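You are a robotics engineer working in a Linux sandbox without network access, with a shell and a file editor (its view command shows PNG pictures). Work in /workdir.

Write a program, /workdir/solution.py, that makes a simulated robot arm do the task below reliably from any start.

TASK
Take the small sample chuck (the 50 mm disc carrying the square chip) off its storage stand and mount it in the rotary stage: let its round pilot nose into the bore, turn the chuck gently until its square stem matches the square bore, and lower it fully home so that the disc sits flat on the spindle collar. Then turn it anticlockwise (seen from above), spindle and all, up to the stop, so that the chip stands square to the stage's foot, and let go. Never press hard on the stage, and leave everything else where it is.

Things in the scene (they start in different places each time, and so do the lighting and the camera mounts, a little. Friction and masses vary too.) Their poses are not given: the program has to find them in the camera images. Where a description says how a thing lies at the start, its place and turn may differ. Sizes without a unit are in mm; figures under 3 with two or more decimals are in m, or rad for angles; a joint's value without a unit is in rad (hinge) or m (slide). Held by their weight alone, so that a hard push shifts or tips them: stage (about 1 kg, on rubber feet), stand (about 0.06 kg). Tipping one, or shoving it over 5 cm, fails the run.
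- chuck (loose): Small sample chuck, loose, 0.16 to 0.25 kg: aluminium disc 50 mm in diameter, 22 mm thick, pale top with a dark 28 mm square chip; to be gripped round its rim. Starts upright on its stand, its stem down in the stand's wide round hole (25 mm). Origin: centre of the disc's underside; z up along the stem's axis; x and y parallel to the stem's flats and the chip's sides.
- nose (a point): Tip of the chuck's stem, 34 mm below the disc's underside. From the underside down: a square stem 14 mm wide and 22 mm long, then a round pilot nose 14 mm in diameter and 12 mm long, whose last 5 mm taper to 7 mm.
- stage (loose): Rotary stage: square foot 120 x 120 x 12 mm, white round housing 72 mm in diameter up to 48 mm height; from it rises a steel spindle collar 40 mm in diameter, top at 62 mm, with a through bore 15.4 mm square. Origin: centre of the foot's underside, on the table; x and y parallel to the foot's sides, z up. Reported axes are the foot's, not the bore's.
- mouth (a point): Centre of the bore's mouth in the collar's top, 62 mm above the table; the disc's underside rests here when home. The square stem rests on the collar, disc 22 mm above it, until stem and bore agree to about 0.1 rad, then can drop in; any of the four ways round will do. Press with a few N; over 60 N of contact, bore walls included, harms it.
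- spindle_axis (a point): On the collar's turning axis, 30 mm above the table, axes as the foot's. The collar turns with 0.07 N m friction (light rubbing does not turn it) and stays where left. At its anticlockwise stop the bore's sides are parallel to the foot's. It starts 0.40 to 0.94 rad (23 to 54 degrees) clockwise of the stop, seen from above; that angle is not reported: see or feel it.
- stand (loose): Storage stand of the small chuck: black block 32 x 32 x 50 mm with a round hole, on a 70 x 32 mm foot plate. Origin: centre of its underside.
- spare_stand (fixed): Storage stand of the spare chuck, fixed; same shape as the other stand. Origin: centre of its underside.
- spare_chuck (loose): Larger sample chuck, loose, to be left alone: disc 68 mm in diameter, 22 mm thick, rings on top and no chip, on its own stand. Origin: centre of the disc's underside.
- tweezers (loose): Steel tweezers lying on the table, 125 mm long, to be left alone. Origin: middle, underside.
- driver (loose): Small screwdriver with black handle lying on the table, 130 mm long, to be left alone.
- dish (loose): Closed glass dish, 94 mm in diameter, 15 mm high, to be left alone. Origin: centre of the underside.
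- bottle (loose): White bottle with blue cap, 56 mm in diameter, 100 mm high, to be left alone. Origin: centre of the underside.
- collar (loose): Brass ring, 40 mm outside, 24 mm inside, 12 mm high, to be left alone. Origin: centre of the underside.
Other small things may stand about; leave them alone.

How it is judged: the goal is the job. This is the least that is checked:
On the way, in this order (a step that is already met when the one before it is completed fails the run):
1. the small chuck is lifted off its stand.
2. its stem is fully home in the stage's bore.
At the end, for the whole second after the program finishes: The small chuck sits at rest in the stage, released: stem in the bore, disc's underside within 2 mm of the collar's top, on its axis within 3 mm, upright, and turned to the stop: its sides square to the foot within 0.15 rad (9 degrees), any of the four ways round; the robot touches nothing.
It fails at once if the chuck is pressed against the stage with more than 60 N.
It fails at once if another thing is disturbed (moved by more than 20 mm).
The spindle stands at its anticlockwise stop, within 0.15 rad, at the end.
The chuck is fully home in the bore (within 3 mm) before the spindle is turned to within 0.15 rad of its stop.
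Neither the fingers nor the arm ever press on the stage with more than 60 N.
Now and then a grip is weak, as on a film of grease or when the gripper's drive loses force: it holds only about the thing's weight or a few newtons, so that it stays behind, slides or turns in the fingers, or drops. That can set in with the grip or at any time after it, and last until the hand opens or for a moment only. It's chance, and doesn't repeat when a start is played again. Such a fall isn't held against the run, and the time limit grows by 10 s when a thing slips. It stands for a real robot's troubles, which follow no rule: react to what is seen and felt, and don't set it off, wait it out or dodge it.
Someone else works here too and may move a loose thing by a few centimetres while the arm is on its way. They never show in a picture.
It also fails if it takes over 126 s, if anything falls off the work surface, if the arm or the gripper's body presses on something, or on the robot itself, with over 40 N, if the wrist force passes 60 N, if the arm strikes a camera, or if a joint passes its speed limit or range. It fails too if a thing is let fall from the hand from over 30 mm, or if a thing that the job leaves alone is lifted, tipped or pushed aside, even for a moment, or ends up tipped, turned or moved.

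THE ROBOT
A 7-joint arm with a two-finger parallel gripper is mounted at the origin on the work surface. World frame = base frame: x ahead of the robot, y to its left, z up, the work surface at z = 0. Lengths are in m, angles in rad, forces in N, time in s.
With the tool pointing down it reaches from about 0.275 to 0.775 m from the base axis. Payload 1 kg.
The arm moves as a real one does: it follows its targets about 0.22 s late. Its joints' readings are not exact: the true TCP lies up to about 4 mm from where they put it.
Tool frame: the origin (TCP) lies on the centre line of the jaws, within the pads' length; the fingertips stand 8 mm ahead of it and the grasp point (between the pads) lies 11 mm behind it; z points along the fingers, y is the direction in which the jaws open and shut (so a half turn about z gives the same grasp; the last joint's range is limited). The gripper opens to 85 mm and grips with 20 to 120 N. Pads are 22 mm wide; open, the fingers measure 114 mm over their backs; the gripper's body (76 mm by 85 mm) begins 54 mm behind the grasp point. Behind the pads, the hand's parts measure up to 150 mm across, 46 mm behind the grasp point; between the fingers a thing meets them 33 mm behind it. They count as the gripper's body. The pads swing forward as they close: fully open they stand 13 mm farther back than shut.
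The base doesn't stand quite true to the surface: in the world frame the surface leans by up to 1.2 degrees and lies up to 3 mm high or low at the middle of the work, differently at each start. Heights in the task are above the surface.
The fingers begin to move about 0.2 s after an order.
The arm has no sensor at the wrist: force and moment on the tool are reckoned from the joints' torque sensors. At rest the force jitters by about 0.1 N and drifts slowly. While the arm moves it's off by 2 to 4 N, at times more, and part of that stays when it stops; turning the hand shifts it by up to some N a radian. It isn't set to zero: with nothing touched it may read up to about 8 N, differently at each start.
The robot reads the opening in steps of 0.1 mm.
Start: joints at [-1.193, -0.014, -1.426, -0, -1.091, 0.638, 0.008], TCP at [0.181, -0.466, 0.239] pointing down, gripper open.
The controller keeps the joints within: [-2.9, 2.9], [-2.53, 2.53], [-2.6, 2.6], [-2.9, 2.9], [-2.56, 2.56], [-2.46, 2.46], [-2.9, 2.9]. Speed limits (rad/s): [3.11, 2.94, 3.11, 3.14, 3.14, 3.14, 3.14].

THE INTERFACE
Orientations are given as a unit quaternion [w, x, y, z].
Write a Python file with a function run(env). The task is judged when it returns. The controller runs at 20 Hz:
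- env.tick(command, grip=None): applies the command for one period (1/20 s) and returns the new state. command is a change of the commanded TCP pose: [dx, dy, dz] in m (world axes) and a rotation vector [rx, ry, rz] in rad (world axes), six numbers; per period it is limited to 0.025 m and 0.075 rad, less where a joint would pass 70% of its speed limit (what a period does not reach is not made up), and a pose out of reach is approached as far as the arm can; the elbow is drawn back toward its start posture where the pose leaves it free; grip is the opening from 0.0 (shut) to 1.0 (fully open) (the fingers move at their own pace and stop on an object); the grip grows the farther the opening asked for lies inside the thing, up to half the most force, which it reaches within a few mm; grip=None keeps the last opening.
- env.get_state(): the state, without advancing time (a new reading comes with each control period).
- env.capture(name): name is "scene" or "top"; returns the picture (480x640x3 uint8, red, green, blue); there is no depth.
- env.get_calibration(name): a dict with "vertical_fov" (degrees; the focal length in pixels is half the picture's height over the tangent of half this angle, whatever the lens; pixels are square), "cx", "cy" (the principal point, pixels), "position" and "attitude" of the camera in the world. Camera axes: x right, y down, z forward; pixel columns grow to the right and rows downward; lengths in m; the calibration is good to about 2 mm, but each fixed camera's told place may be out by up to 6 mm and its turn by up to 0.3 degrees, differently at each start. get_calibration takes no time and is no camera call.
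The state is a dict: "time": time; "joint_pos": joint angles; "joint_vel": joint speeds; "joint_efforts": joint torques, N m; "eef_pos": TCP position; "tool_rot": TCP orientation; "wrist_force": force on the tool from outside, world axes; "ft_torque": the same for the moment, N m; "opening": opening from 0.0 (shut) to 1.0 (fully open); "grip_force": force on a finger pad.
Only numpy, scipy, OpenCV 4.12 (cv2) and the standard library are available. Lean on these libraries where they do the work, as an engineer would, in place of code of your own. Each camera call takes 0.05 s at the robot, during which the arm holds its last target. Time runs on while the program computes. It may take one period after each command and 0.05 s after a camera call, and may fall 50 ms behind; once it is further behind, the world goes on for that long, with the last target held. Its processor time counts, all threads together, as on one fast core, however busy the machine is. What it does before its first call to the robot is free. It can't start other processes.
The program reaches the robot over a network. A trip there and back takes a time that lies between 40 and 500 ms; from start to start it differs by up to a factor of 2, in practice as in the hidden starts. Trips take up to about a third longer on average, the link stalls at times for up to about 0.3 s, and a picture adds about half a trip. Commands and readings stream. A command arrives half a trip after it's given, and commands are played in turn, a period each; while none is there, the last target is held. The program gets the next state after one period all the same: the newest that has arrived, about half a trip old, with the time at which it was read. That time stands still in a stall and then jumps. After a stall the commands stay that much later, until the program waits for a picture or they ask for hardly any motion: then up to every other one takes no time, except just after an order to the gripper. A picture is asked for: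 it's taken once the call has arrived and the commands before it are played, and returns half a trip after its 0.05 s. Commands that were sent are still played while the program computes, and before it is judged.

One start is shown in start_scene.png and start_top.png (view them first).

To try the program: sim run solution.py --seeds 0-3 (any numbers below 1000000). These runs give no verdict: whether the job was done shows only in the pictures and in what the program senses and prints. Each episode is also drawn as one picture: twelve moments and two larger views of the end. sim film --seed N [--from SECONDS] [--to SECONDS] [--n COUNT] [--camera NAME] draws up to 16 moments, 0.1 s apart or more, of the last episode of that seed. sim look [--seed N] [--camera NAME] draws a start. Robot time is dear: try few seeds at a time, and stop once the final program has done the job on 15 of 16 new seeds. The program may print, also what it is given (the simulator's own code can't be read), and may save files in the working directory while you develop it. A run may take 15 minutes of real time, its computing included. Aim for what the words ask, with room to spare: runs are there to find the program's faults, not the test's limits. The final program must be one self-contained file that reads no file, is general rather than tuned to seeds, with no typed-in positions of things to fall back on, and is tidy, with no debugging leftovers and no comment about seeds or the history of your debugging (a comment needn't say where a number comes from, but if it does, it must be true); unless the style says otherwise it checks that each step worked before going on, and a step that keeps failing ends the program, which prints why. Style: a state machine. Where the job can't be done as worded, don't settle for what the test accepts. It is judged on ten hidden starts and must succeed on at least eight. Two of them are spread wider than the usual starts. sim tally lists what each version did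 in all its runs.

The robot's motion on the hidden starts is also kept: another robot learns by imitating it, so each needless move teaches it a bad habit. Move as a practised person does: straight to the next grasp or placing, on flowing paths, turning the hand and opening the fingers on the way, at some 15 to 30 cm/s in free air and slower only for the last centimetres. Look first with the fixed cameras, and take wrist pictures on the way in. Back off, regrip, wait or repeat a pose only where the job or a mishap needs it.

View /workdir/start_scene.png

View /workdir/start_top.png

```bash
cd /workdir; ls -la; sim --help; sim run --help; sim look --help; sim film --help; nproc; python3 -V
```

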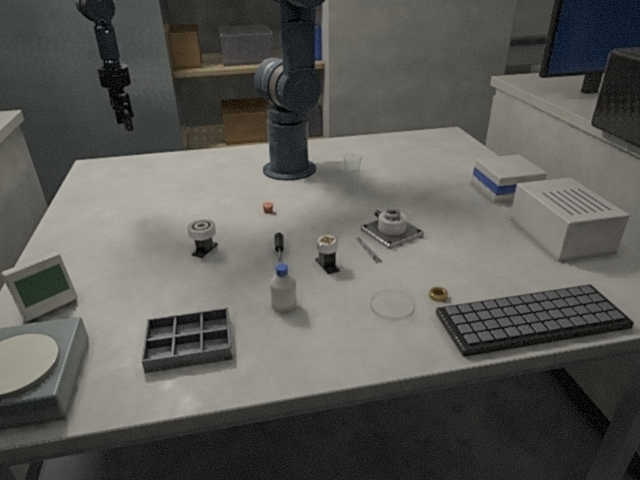

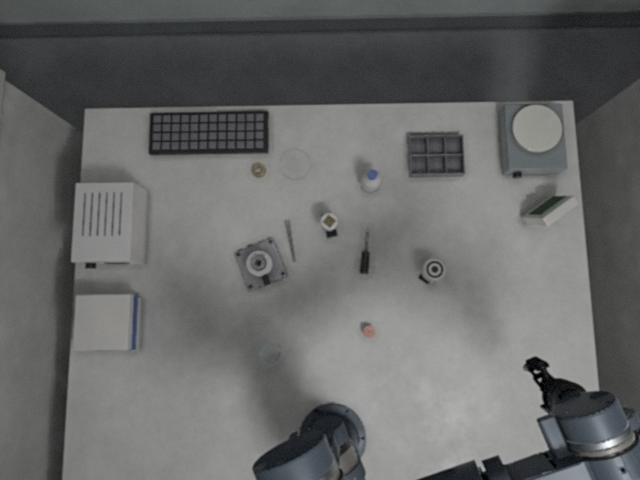

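```text
total 796
drwxr-xr-x  3 agent agent   4096 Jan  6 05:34 .
drwxr-xr-x 23 root  root    4096 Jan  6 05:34 ..
drwxr-xr-x  2 agent agent   4096 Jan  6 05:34 pics
-rw-r--r--  1 agent agent 438874 Jan  1  1970 start_scene.png
-rw-r--r--  1 agent agent 357138 Jan  1  1970 start_top.png
usage: sim [-h] {run,look,film,tally} ...

positional arguments:
  {run,look,film,tally}

options:
  -h, --help            show this help message and exit
usage: sim run [-h] [--seeds SEEDS] [--film] program

positional arguments:
  program

options:
  -h, --help     show this help message and exit
  --seeds SEEDS
  --film
usage: sim look [-h] [--seed SEED] [--camera CAMERA]

options:
  -h, --help       show this help message and exit
  --seed SEED
  --camera CAMERA
usage: sim film [-h] [--seed SEED] [--from START] [--to STOP] [--n N]
                [--camera CAMERA]

options:
  -h, --help       show this help message and exit
  --seed SEED
  --from START
  --to STOP
  --n N
  --camera CAMERA
4
Python 3.13.15
```

```bash
cd /workdir; sim tally; for s in 1 2; do sim look --seed $s; done; sim look --seed 1 --camera top; ls -la pics; python3 -c "
import cv2
a=cv2.imread('start_top.png');b=cv2.imread('start_scene.png')
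A=cv2.resize(a[190:310,220:460],None,fx=6,fy=6,interpolation=cv2.INTER_CUBIC)
B=cv2.resize(b[180:300,190:430],None,fx=6,fy=6,interpolation=cv2.INTER_CUBIC)
cv2.imwrite('z.png',cv2.vconcat([A,B]))"; pip list 2>/dev/null
```

View /workdir/z.png

```text
no runs yet
picture: /workdir/pics/look_1.png
picture: /workdir/pics/look_2.png
picture: /workdir/pics/look_3.png
total 1216
drwxr-xr-x 2 agent agent   4096 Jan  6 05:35 .
drwxr-xr-x 3 agent agent   4096 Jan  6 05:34 ..
-rw-r--r-- 1 agent agent 444266 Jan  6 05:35 look_1.png
-rw-r--r-- 1 agent agent 431646 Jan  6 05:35 look_2.png
-rw-r--r-- 1 agent agent 353860 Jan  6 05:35 look_3.png
```

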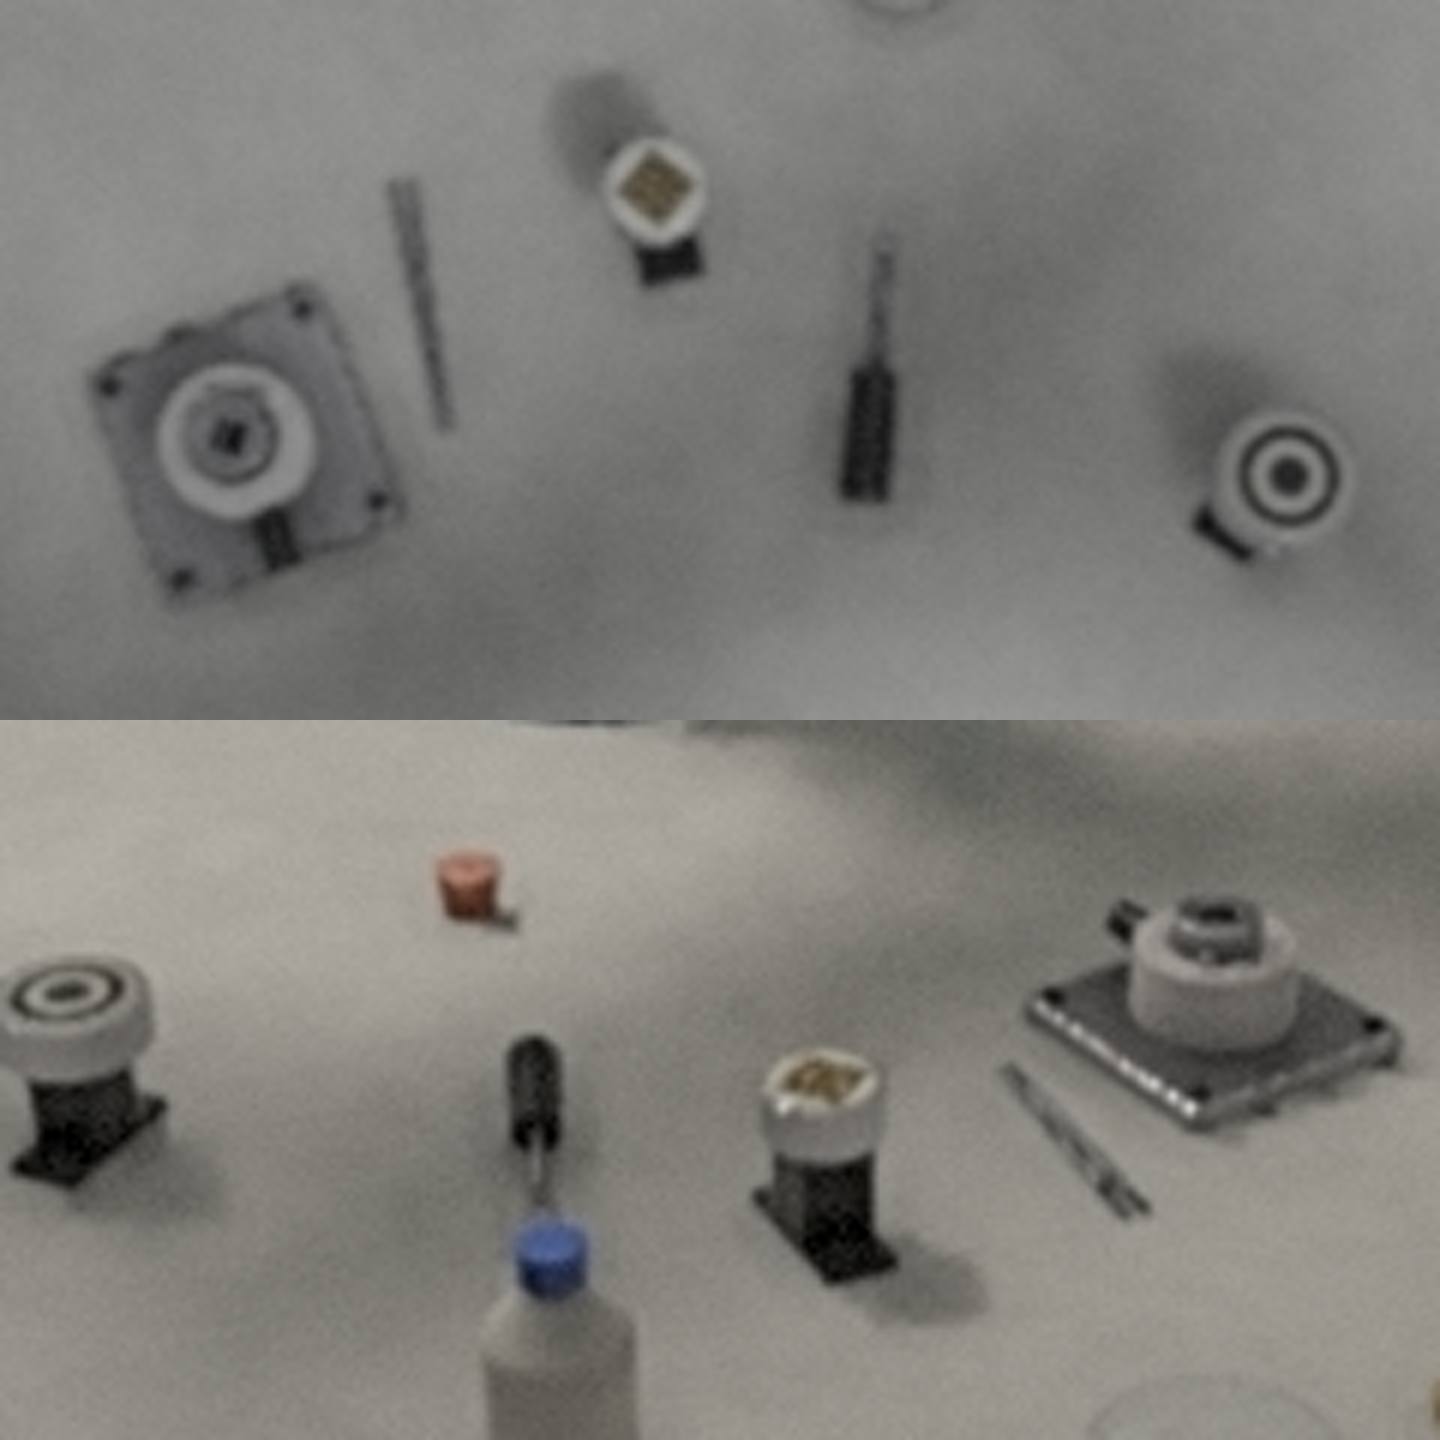

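```bash
cd /workdir; mkdir -p data; cat > grab.py <<'E'
import numpy as np, pickle, time, os
def run(env):
    s=env.get_state(); print(s)
    d={'state':s}
    for n in('top','scene'):
        d[n+'_cal']=env.get_calibration(n); print(d[n+'_cal'])
        d[n]=[]
        for k in range(3):
            d[n].append(env.capture(n)); print(env.get_state()['time'],end=' ')
    k=len([f for f in os.listdir('/workdir/data') if f.startswith('g')])
    pickle.dump(d,open('/workdir/data/g%02d.pkl'%k,'wb'))
E
time sim run grab.py --seeds 0-11; ls data pics
```

```text
seed 0: ran (4.16 s)
  peaks (forces smoothed over 0.04 s; joint_speed as a share of its limit): {'wrist_N': 0.03, 'joint_speed': 0.0}
  printed:
    {'time': 0.0, 'joint_pos': array([-1.19340120e+00, -1.37524151e-02, -1.42676738e+00,  5.78920245e-05,
           -1.09149247e+00,  6.38393369e-01,  7.60682410e-03]), 'joint_vel': array([-7.57047673e-04, -2.55091323e-04, -4.54779289e-04, -6.50297403e-05,
            5.73958927e-04,  1.84184692e-03, -1.63452451e-05]), 'joint_efforts': array([ -1.09754471, -29.171304  ,  30.22010406,  -1.78076392,
             2.43281612,  -0.23926073,   0.06351293]), 'eef_pos': array([ 0.18061361, -0.46588653,  0.23868584]), 'tool_rot': array([-3.89178139e-04,  8.25053327e-01, -5.65054493e-01, -5.26466835e-04]), 'wrist_force': array([ 1.431912  ,  1.23548191, -1.97268366]), 'ft_torque': array([ 0.19860684, -0.15156555,  0.04798702]), 'grip_force': 0.0, 'opening': 0.9995316159250586}
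    {'vertical_fov': 55.62194067970777, 'cx': 327.0176525428843, 'cy': 238.65756165800317, 'position': array([ 0.38238139, -0.02562627,  1.31389718]), 'attitude': array([ 0.05612093, -0.70227469,  0.70794484, -0.04974737])}
    0.3333 0.8167 1.3167 {'vertical_fov': 52.18764733958625, 'cx': 316.35677253524693, 'cy': 234.72900371368306, 'position': array([ 1.54320789, -0.23010956,  0.70094311]), 'attitude': array([-0.38201439,  0.68057645,  0.55019649, -0.2969251 ])}
    1.775 2.2417 2.6917 
seed 1: ran (6.22 s)
  peaks (forces smoothed over 0.04 s; joint_speed as a share of its limit): {'wrist_N': 0.02, 'joint_speed': 0.0}
  printed:
    {'time': 0.0, 'joint_pos': array([-1.19340670e+00, -1.37468071e-02, -1.42677406e+00,  4.84461219e-05,
           -1.09149058e+00,  6.38403643e-01,  7.59825999e-03]), 'joint_vel': array([-0.00078519, -0.00011916,  0.00089216,  0.0001047 ,  0.00056425,
            0.00135712,  0.00044539]), 'joint_efforts': array([ 9.84824499e-01, -3.58425277e+01,  2.88914493e+01, -7.00965729e-01,
            1.51957964e+00,  2.83453993e-01, -2.52175563e-02]), 'eef_pos': array([ 0.18060557, -0.46588438,  0.23867993]), 'tool_rot': array([-3.91092862e-04,  8.25053768e-01, -5.65053837e-01, -5.37646913e-04]), 'wrist_force': array([-0.23502955, -2.25917378, -0.53785914]), 'ft_torque': array([-0.00807695, -0.00164843, -0.03182239]), 'grip_force': 0.0, 'opening': 0.9995316159250586}
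    {'vertical_fov': 55.62194067970777, 'cx': 327.0176525428843, 'cy': 238.65756165800317, 'position': array([3.86520422e-01, 1.03560503e-03, 1.33536211e+00]), 'attitude': array([ 0.05052207, -0.69817203,  0.71242691, -0.04951001])}
    0.55 1.425 2.2917 {'vertical_fov': 52.18764733958625, 'cx': 316.35677253524693, 'cy': 234.72900371368306, 'position': array([ 1.55658278, -0.242988  ,  0.64647747]), 'attitude': array([-0.39563908,  0.6821226 ,  0.53305205, -0.30664963])}
    3.1083 3.8167 4.6833 
seed 2: ran (5.47 s)
  peaks (forces smoothed over 0.04 s; joint_speed as a share of its limit): {'wrist_N': 0.02, 'joint_speed': 0.0}
  printed:
    {'time': 0.0, 'joint_pos': array([-1.19338864e+00, -1.37503185e-02, -1.42677039e+00,  5.85344629e-05,
           -1.09149664e+00,  6.38409159e-01,  7.60094207e-03]), 'joint_vel': array([ 4.73082453e-04,  2.81158050e-04,  1.98633773e-04, -5.26920816e-04,
            4.87586863e-04,  1.19600629e-04,  5.35618856e-05]), 'joint_efforts': array([-2.35075942e-01, -3.60223301e+01,  2.99628395e+01, -1.25867828e+00,
            2.15589153e+00, -1.31207439e-02, -6.10319949e-03]), 'eef_pos': array([ 0.1806169 , -0.46587705,  0.23868295]), 'tool_rot': array([-3.96441953e-04,  8.25058560e-01, -5.65046837e-01, -5.36684223e-04]), 'wrist_force': array([-0.12061978,  0.02817844, -1.98068079]), 'ft_torque': array([ 0.04114804, -0.14442183, -0.00813787]), 'grip_force': 0.0, 'opening': 0.9995316159250586}
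    {'vertical_fov': 55.62194067970777, 'cx': 327.0176525428843, 'cy': 238.65756165800317, 'position': array([ 0.37114564, -0.00202598,  1.33657683]), 'attitude': array([-0.05226361,  0.71026174, -0.69948985,  0.05925138])}
    0.4667 1.125 1.7583 {'vertical_fov': 52.18764733958625, 'cx': 316.35677253524693, 'cy': 234.72900371368306, 'position': array([ 1.55984505, -0.22566459,  0.68675075]), 'attitude': array([-0.37584614,  0.68200419,  0.54777628, -0.30586127])}
    2.4583 3.2583 3.9583 
seed 3: ran (4.09 s)
  peaks (forces smoothed over 0.04 s; joint_speed as a share of its limit): {'wrist_N': 0.07, 'joint_speed': 0.0}
  printed:
    {'time': 0.0, 'joint_pos': array([-1.19338814e+00, -1.37437333e-02, -1.42676547e+00,  6.13852882e-05,
           -1.09148469e+00,  6.38399551e-01,  7.60232965e-03]), 'joint_vel': array([ 2.64535613e-05,  3.86490109e-04,  1.25227579e-04, -2.83898152e-04,
           -2.58528674e-04, -3.29864664e-04, -2.70891056e-05]), 'joint_efforts': array([-1.16853185e+00, -3.48537589e+01,  3.58264346e+01, -1.74070753e+00,
            1.86509773e+00,  3.86914529e-03,  5.43770466e-02]), 'eef_pos': array([ 0.18062162, -0.46588506,  0.23868303]), 'tool_rot': array([-3.92053720e-04,  8.25058441e-01, -5.65047022e-01, -5.27653072e-04]), 'wrist_force': array([0.91191718, 0.71289402, 1.4847635 ]), 'ft_torque': array([-0.018323  , -0.07279954,  0.03492329]), 'grip_force': 0.0, 'opening': 0.9995316159250586}
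    {'vertical_fov': 55.62194067970777, 'cx': 327.0176525428843, 'cy': 238.65756165800317, 'position': array([ 0.36236674, -0.00795952,  1.33252245]), 'attitude': array([-0.05632237,  0.71311767, -0.69718423,  0.04717123])}
    0.3167 0.8167 1.2583 {'vertical_fov': 52.18764733958625, 'cx': 316.35677253524693, 'cy': 234.72900371368306, 'position': array([ 1.54767681, -0.23557966,  0.70415621]), 'attitude': array([-0.37259563,  0.68602733,  0.55023002, -0.2962869 ])}
    1.725 2.1667 2.6583 
seed 4: ran (4.25 s)
  peaks (forces smoothed over 0.04 s; joint_speed as a share of its limit): {'wrist_N': 0.02, 'joint_speed': 0.0}
  printed:
    {'time': 0.0, 'joint_pos': array([-1.19340399e+00, -1.37443828e-02, -1.42677248e+00,  5.65493866e-05,
           -1.09148968e+00,  6.38399954e-01,  7.59283664e-03]), 'joint_vel': array([-0.00047112, -0.00044032, -0.00068585,  0.00023125,  0.00044403,
           -0.00026675,  0.0001442 ]), 'joint_efforts': array([  1.80926047, -35.82000631,  29.32088629,   0.24008835,
             2.08062534,  -0.0440448 ,   0.13533885]), 'eef_pos': array([ 0.18061068, -0.46588444,  0.23867949]), 'tool_rot': array([-3.93363967e-04,  8.25056426e-01, -5.65049957e-01, -5.33855876e-04]), 'wrist_force': array([-3.08219089, -0.9096318 , -0.55763211]), 'ft_torque': array([-0.14277807,  0.43261758,  0.15446919]), 'grip_force': 0.0, 'opening': 0.9995316159250586}
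    {'vertical_fov': 55.62194067970777, 'cx': 327.0176525428843, 'cy': 238.65756165800317, 'position': array([ 0.38121029, -0.00880643,  1.34102209]), 'attitude': array([-0.05581126,  0.70905953, -0.70123302,  0.04890752])}
    0.3583 0.8333 1.275 {'vertical_fov': 52.18764733958625, 'cx': 316.35677253524693, 'cy': 234.72900371368306, 'position': array([ 1.56710463, -0.20407503,  0.67972856]), 'attitude': array([-0.38523822,  0.67915977,  0.53861898, -0.31658036])}
    1.8167 2.35 2.7583 
seed 5: ran (4.3 s)
  peaks (forces smoothed over 0.04 s; joint_speed as a share of its limit): {'wrist_N': 0.02, 'joint_speed': 0.0}
  printed:
    {'time': 0.0, 'joint_pos': array([-1.19339318e+00, -1.37576729e-02, -1.42677210e+00,  5.07116555e-05,
           -1.09149014e+00,  6.38398533e-01,  7.59130729e-03]), 'joint_vel': array([-0.00037103, -0.00063589,  0.00015262, -0.00015853,  0.00100554,
           -0.00047439, -0.00034056]), 'joint_efforts': array([  0.2250674 , -34.84274564,  28.67488921,  -0.59820214,
             1.44042072,   0.47023855,  -0.06436785]), 'eef_pos': array([ 0.18061383, -0.46588435,  0.23868636]), 'tool_rot': array([-3.86883577e-04,  8.25059656e-01, -5.65045249e-01, -5.29401572e-04]), 'wrist_force': array([-0.34819419, -1.22361628, -0.46738045]), 'ft_torque': array([-0.45597994,  0.16246092, -0.07396433]), 'grip_force': 0.0, 'opening': 0.9995316159250586}
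    {'vertical_fov': 55.62194067970777, 'cx': 327.0176525428843, 'cy': 238.65756165800317, 'position': array([ 0.37486386, -0.01132205,  1.32270342]), 'attitude': array([ 0.05186698, -0.6994719 ,  0.71093355, -0.05120897])}
    0.45 0.925 1.375 {'vertical_fov': 52.18764733958625, 'cx': 316.35677253524693, 'cy': 234.72900371368306, 'position': array([ 1.5495403 , -0.24625534,  0.6816489 ]), 'attitude': array([-0.39126101,  0.67454601,  0.55224548, -0.2948346 ])}
    1.85 2.3917 2.8583 
seed 6: ran (4.73 s)
  peaks (forces smoothed over 0.04 s; joint_speed as a share of its limit): {'wrist_N': 0.07, 'joint_speed': 0.0}
  printed:
    {'time': 0.0, 'joint_pos': array([-1.19340924e+00, -1.37538972e-02, -1.42676234e+00,  5.11237519e-05,
           -1.09149756e+00,  6.38407471e-01,  7.59911555e-03]), 'joint_vel': array([ 1.86867387e-06, -4.18164378e-04,  1.37762270e-04,  3.83970120e-04,
           -5.90605150e-04, -8.44970922e-04, -1.08130681e-06]), 'joint_efforts': array([  0.30477543, -35.21820314,  37.15166104,  -1.23579921,
             2.756481  ,  -0.59051601,  -0.35962242]), 'eef_pos': array([ 0.18060555, -0.46588476,  0.23868881]), 'tool_rot': array([-3.89951440e-04,  8.25052928e-01, -5.65055068e-01, -5.33585952e-04]), 'wrist_force': array([-0.01868816,  2.12547024,  0.11121411]), 'ft_torque': array([ 0.3250687 ,  0.02384518, -0.35938252]), 'grip_force': 0.0, 'opening': 0.9995316159250586}
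    {'vertical_fov': 55.62194067970777, 'cx': 327.0176525428843, 'cy': 238.65756165800317, 'position': array([ 0.42047359, -0.01920235,  1.33037181]), 'attitude': array([-0.04325289,  0.71026066, -0.70131737,  0.04257846])}
    0.3917 0.95 1.55 {'vertical_fov': 52.18764733958625, 'cx': 316.35677253524693, 'cy': 234.72900371368306, 'position': array([ 1.55442913, -0.23048292,  0.68120347]), 'attitude': array([-0.38647557,  0.68298114,  0.54035397, -0.3036297 ])}
    2.1167 2.6333 3.25 
seed 7: ran (5.38 s)
  peaks (forces smoothed over 0.04 s; joint_speed as a share of its limit): {'wrist_N': 0.02, 'joint_speed': 0.0}
  printed:
    {'time': 0.0, 'joint_pos': array([-1.19339460e+00, -1.37504012e-02, -1.42677359e+00,  5.12948131e-05,
           -1.09149089e+00,  6.38398423e-01,  7.59866863e-03]), 'joint_vel': array([-1.47354627e-04,  5.80905054e-06,  7.12444169e-04, -3.81338742e-04,
            5.54309774e-04,  8.63917308e-04, -3.35151690e-04]), 'joint_efforts': array([ -0.38190387, -35.07150322,  28.53707531,  -1.11530019,
             1.45897235,   0.34541973,  -0.05461174]), 'eef_pos': array([ 0.18061298, -0.46588344,  0.23868191]), 'tool_rot': array([-3.89748486e-04,  8.25057200e-01, -5.65048830e-01, -5.33141855e-04]), 'wrist_force': array([ 0.54161577, -1.40250886, -0.02509929]), 'ft_torque': array([-0.16719976, -0.05597894, -0.05292483]), 'grip_force': 0.0, 'opening': 0.9995316159250586}
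    {'vertical_fov': 55.62194067970777, 'cx': 327.0176525428843, 'cy': 238.65756165800317, 'position': array([ 0.34888713, -0.03122765,  1.31558767]), 'attitude': array([-0.07092158,  0.71403331, -0.69468297,  0.05041964])}
    0.5 1.225 1.8667 {'vertical_fov': 52.18764733958625, 'cx': 316.35677253524693, 'cy': 234.72900371368306, 'position': array([ 1.53095916, -0.25028737,  0.66863341]), 'attitude': array([-0.38386773,  0.68814594,  0.53590555, -0.30315999])}
    2.5333 3.2417 3.875 
seed 8: ran (5.98 s)
  peaks (forces smoothed over 0.04 s; joint_speed as a share of its limit): {'wrist_N': 0.06, 'joint_speed': 0.0}
  printed:
    {'time': 0.0, 'joint_pos': array([-1.19340239e+00, -1.37471904e-02, -1.42677121e+00,  5.72646709e-05,
           -1.09148655e+00,  6.38406895e-01,  7.60327257e-03]), 'joint_vel': array([ 1.46775825e-04, -5.97622128e-05,  1.45541829e-04,  3.36977579e-04,
            1.02089889e-04, -5.09864972e-04, -5.68384313e-04]), 'joint_efforts': array([ 5.45975122e-01, -3.49278818e+01,  3.57176486e+01, -9.39402336e-01,
            1.77853971e+00, -2.41931109e-02,  1.49197822e-02]), 'eef_pos': array([ 0.18061161, -0.46588381,  0.23868178]), 'tool_rot': array([-3.93578421e-04,  8.25053961e-01, -5.65053557e-01, -5.33549296e-04]), 'wrist_force': array([-0.38813123, -0.87675267,  1.65636731]), 'ft_torque': array([ 0.13755338, -0.02697207,  0.00596937]), 'grip_force': 0.0, 'opening': 0.9995316159250586}
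    {'vertical_fov': 55.62194067970777, 'cx': 327.0176525428843, 'cy': 238.65756165800317, 'position': array([0.40562278, 0.01024781, 1.32911497]), 'attitude': array([-0.03601451,  0.71429022, -0.69680422,  0.05437197])}
    0.575 1.4 2.075 {'vertical_fov': 52.18764733958625, 'cx': 316.35677253524693, 'cy': 234.72900371368306, 'position': array([ 1.58083331, -0.22197922,  0.65476814]), 'attitude': array([-0.38857615,  0.67375066,  0.53860166, -0.32400134])}
    2.9083 3.65 4.475 
seed 9: ran (4.53 s)
  peaks (forces smoothed over 0.04 s; joint_speed as a share of its limit): {'wrist_N': 0.06, 'joint_speed': 0.0}
  printed:
    {'time': 0.0, 'joint_pos': array([-1.19340082e+00, -1.37493198e-02, -1.42675648e+00,  6.05859081e-05,
           -1.09149637e+00,  6.38402612e-01,  7.60087690e-03]), 'joint_vel': array([-1.91879787e-04, -1.49701562e-05,  3.00345456e-04, -2.84593194e-04,
           -1.90778982e-04, -3.05683860e-04,  2.45978613e-05]), 'joint_efforts': array([ 7.00755923e-01, -3.57011743e+01,  3.65676125e+01, -8.63555512e-01,
            1.91923033e+00,  6.24743138e-03,  3.35011713e-02]), 'eef_pos': array([ 0.18061453, -0.46588527,  0.23868945]), 'tool_rot': array([-3.91775480e-04,  8.25055235e-01, -5.65051703e-01, -5.27938280e-04]), 'wrist_force': array([-0.54199351, -0.288333  , -0.01599644]), 'ft_torque': array([ 0.01118133, -0.0099619 ,  0.03864387]), 'grip_force': 0.0, 'opening': 0.9995316159250586}
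    {'vertical_fov': 55.62194067970777, 'cx': 327.0176525428843, 'cy': 238.65756165800317, 'position': array([0.39277875, 0.00843398, 1.33868922]), 'attitude': array([ 0.04780261, -0.6959076 ,  0.71444442, -0.05474205])}
    0.3917 0.925 1.425 {'vertical_fov': 52.18764733958625, 'cx': 316.35677253524693, 'cy': 234.72900371368306, 'position': array([ 1.559468  , -0.21049511,  0.66121133]), 'attitude': array([-0.38920559,  0.67751505,  0.53995554, -0.31295426])}
    1.9417 2.5667 3.0667 
seed 10: ran (6.26 s)
  peaks (forces smoothed over 0.04 s; joint_speed as a share of its limit): {'wrist_N': 0.02, 'joint_speed': 0.0}
  printed:
    {'time': 0.0, 'joint_pos': array([-1.19340327e+00, -1.37461226e-02, -1.42677265e+00,  5.66247793e-05,
           -1.09148906e+00,  6.38399585e-01,  7.59609344e-03]), 'joint_vel': array([ 3.83886587e-04, -2.22419803e-04, -2.65521139e-04, -3.06616282e-05,
            6.34605373e-04, -3.37730224e-04, -4.23468075e-04]), 'joint_efforts': array([ -0.25881865, -33.94281479,  28.5203394 ,  -1.03222879,
             2.38828793,  -0.29626113,  -0.54781152]), 'eef_pos': array([ 0.18061119, -0.46588467,  0.23868033]), 'tool_rot': array([-3.92678471e-04,  8.25055715e-01, -5.65050997e-01, -5.32774217e-04]), 'wrist_force': array([1.15426813, 2.78765618, 1.62146699]), 'ft_torque': array([-0.17177865,  0.38133218, -0.53508992]), 'grip_force': 0.0, 'opening': 0.9995316159250586}
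    {'vertical_fov': 55.62194067970777, 'cx': 327.0176525428843, 'cy': 238.65756165800317, 'position': array([ 0.41951111, -0.02034208,  1.34617327]), 'attitude': array([-0.0358154 ,  0.71474282, -0.6975785 ,  0.03527308])}
    0.5333 1.3167 2.2 {'vertical_fov': 52.18764733958625, 'cx': 316.35677253524693, 'cy': 234.72900371368306, 'position': array([ 1.5553402 , -0.22253553,  0.67167244]), 'attitude': array([-0.38275938,  0.68354426,  0.54457381, -0.29950269])}
    2.975 3.8917 4.7 
seed 11: ran (6.06 s)
  peaks (forces smoothed over 0.04 s; joint_speed as a share of its limit): {'wrist_N': 0.06, 'joint_speed': 0.0}
  printed:
    {'time': 0.0, 'joint_pos': array([-1.19339207e+00, -1.37402351e-02, -1.42677067e+00,  4.60093966e-05,
           -1.09148763e+00,  6.38403786e-01,  7.59914553e-03]), 'joint_vel': array([-0.00043182, -0.0004998 , -0.00061263, -0.00044121,  0.00040271,
           -0.00022889, -0.00049397]), 'joint_efforts': array([ 3.21361848e-01, -3.66308008e+01,  3.76445319e+01, -8.99046020e-01,
            2.45435811e+00, -2.66621599e-01, -8.67834601e-03]), 'eef_pos': array([ 0.18061217, -0.46588397,  0.23867861]), 'tool_rot': array([-3.90194140e-04,  8.25057541e-01, -5.65048327e-01, -5.38475370e-04]), 'wrist_force': array([-1.2978485 ,  1.22010176, -1.5168822 ]), 'ft_torque': array([ 0.04281464,  0.01455214, -0.02211472]), 'grip_force': 0.0, 'opening': 0.9995316159250586}
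    {'vertical_fov': 55.62194067970777, 'cx': 327.0176525428843, 'cy': 238.65756165800317, 'position': array([3.60964020e-01, 2.25970187e-04, 1.33872824e+00]), 'attitude': array([ 0.0580218 , -0.70263153,  0.7071542 , -0.05362215])}
    0.5667 1.3417 2.1083 {'vertical_fov': 52.18764733958625, 'cx': 316.35677253524693, 'cy': 234.72900371368306, 'position': array([ 1.53233808, -0.20135315,  0.69231672]), 'attitude': array([-0.37235725,  0.6795663 ,  0.55292867, -0.30628353])}
    2.9167 3.6417 4.5167 
12 run
data:
g00.pkl
g01.pkl
g02.pkl
g03.pkl
g04.pkl
g05.pkl
g06.pkl
g07.pkl
g08.pkl
g09.pkl
g10.pkl
g11.pkl

pics:
look_1.png
look_2.png
look_3.png

real	0m22.908s
user	0m0.022s
sys	0m0.005s
```

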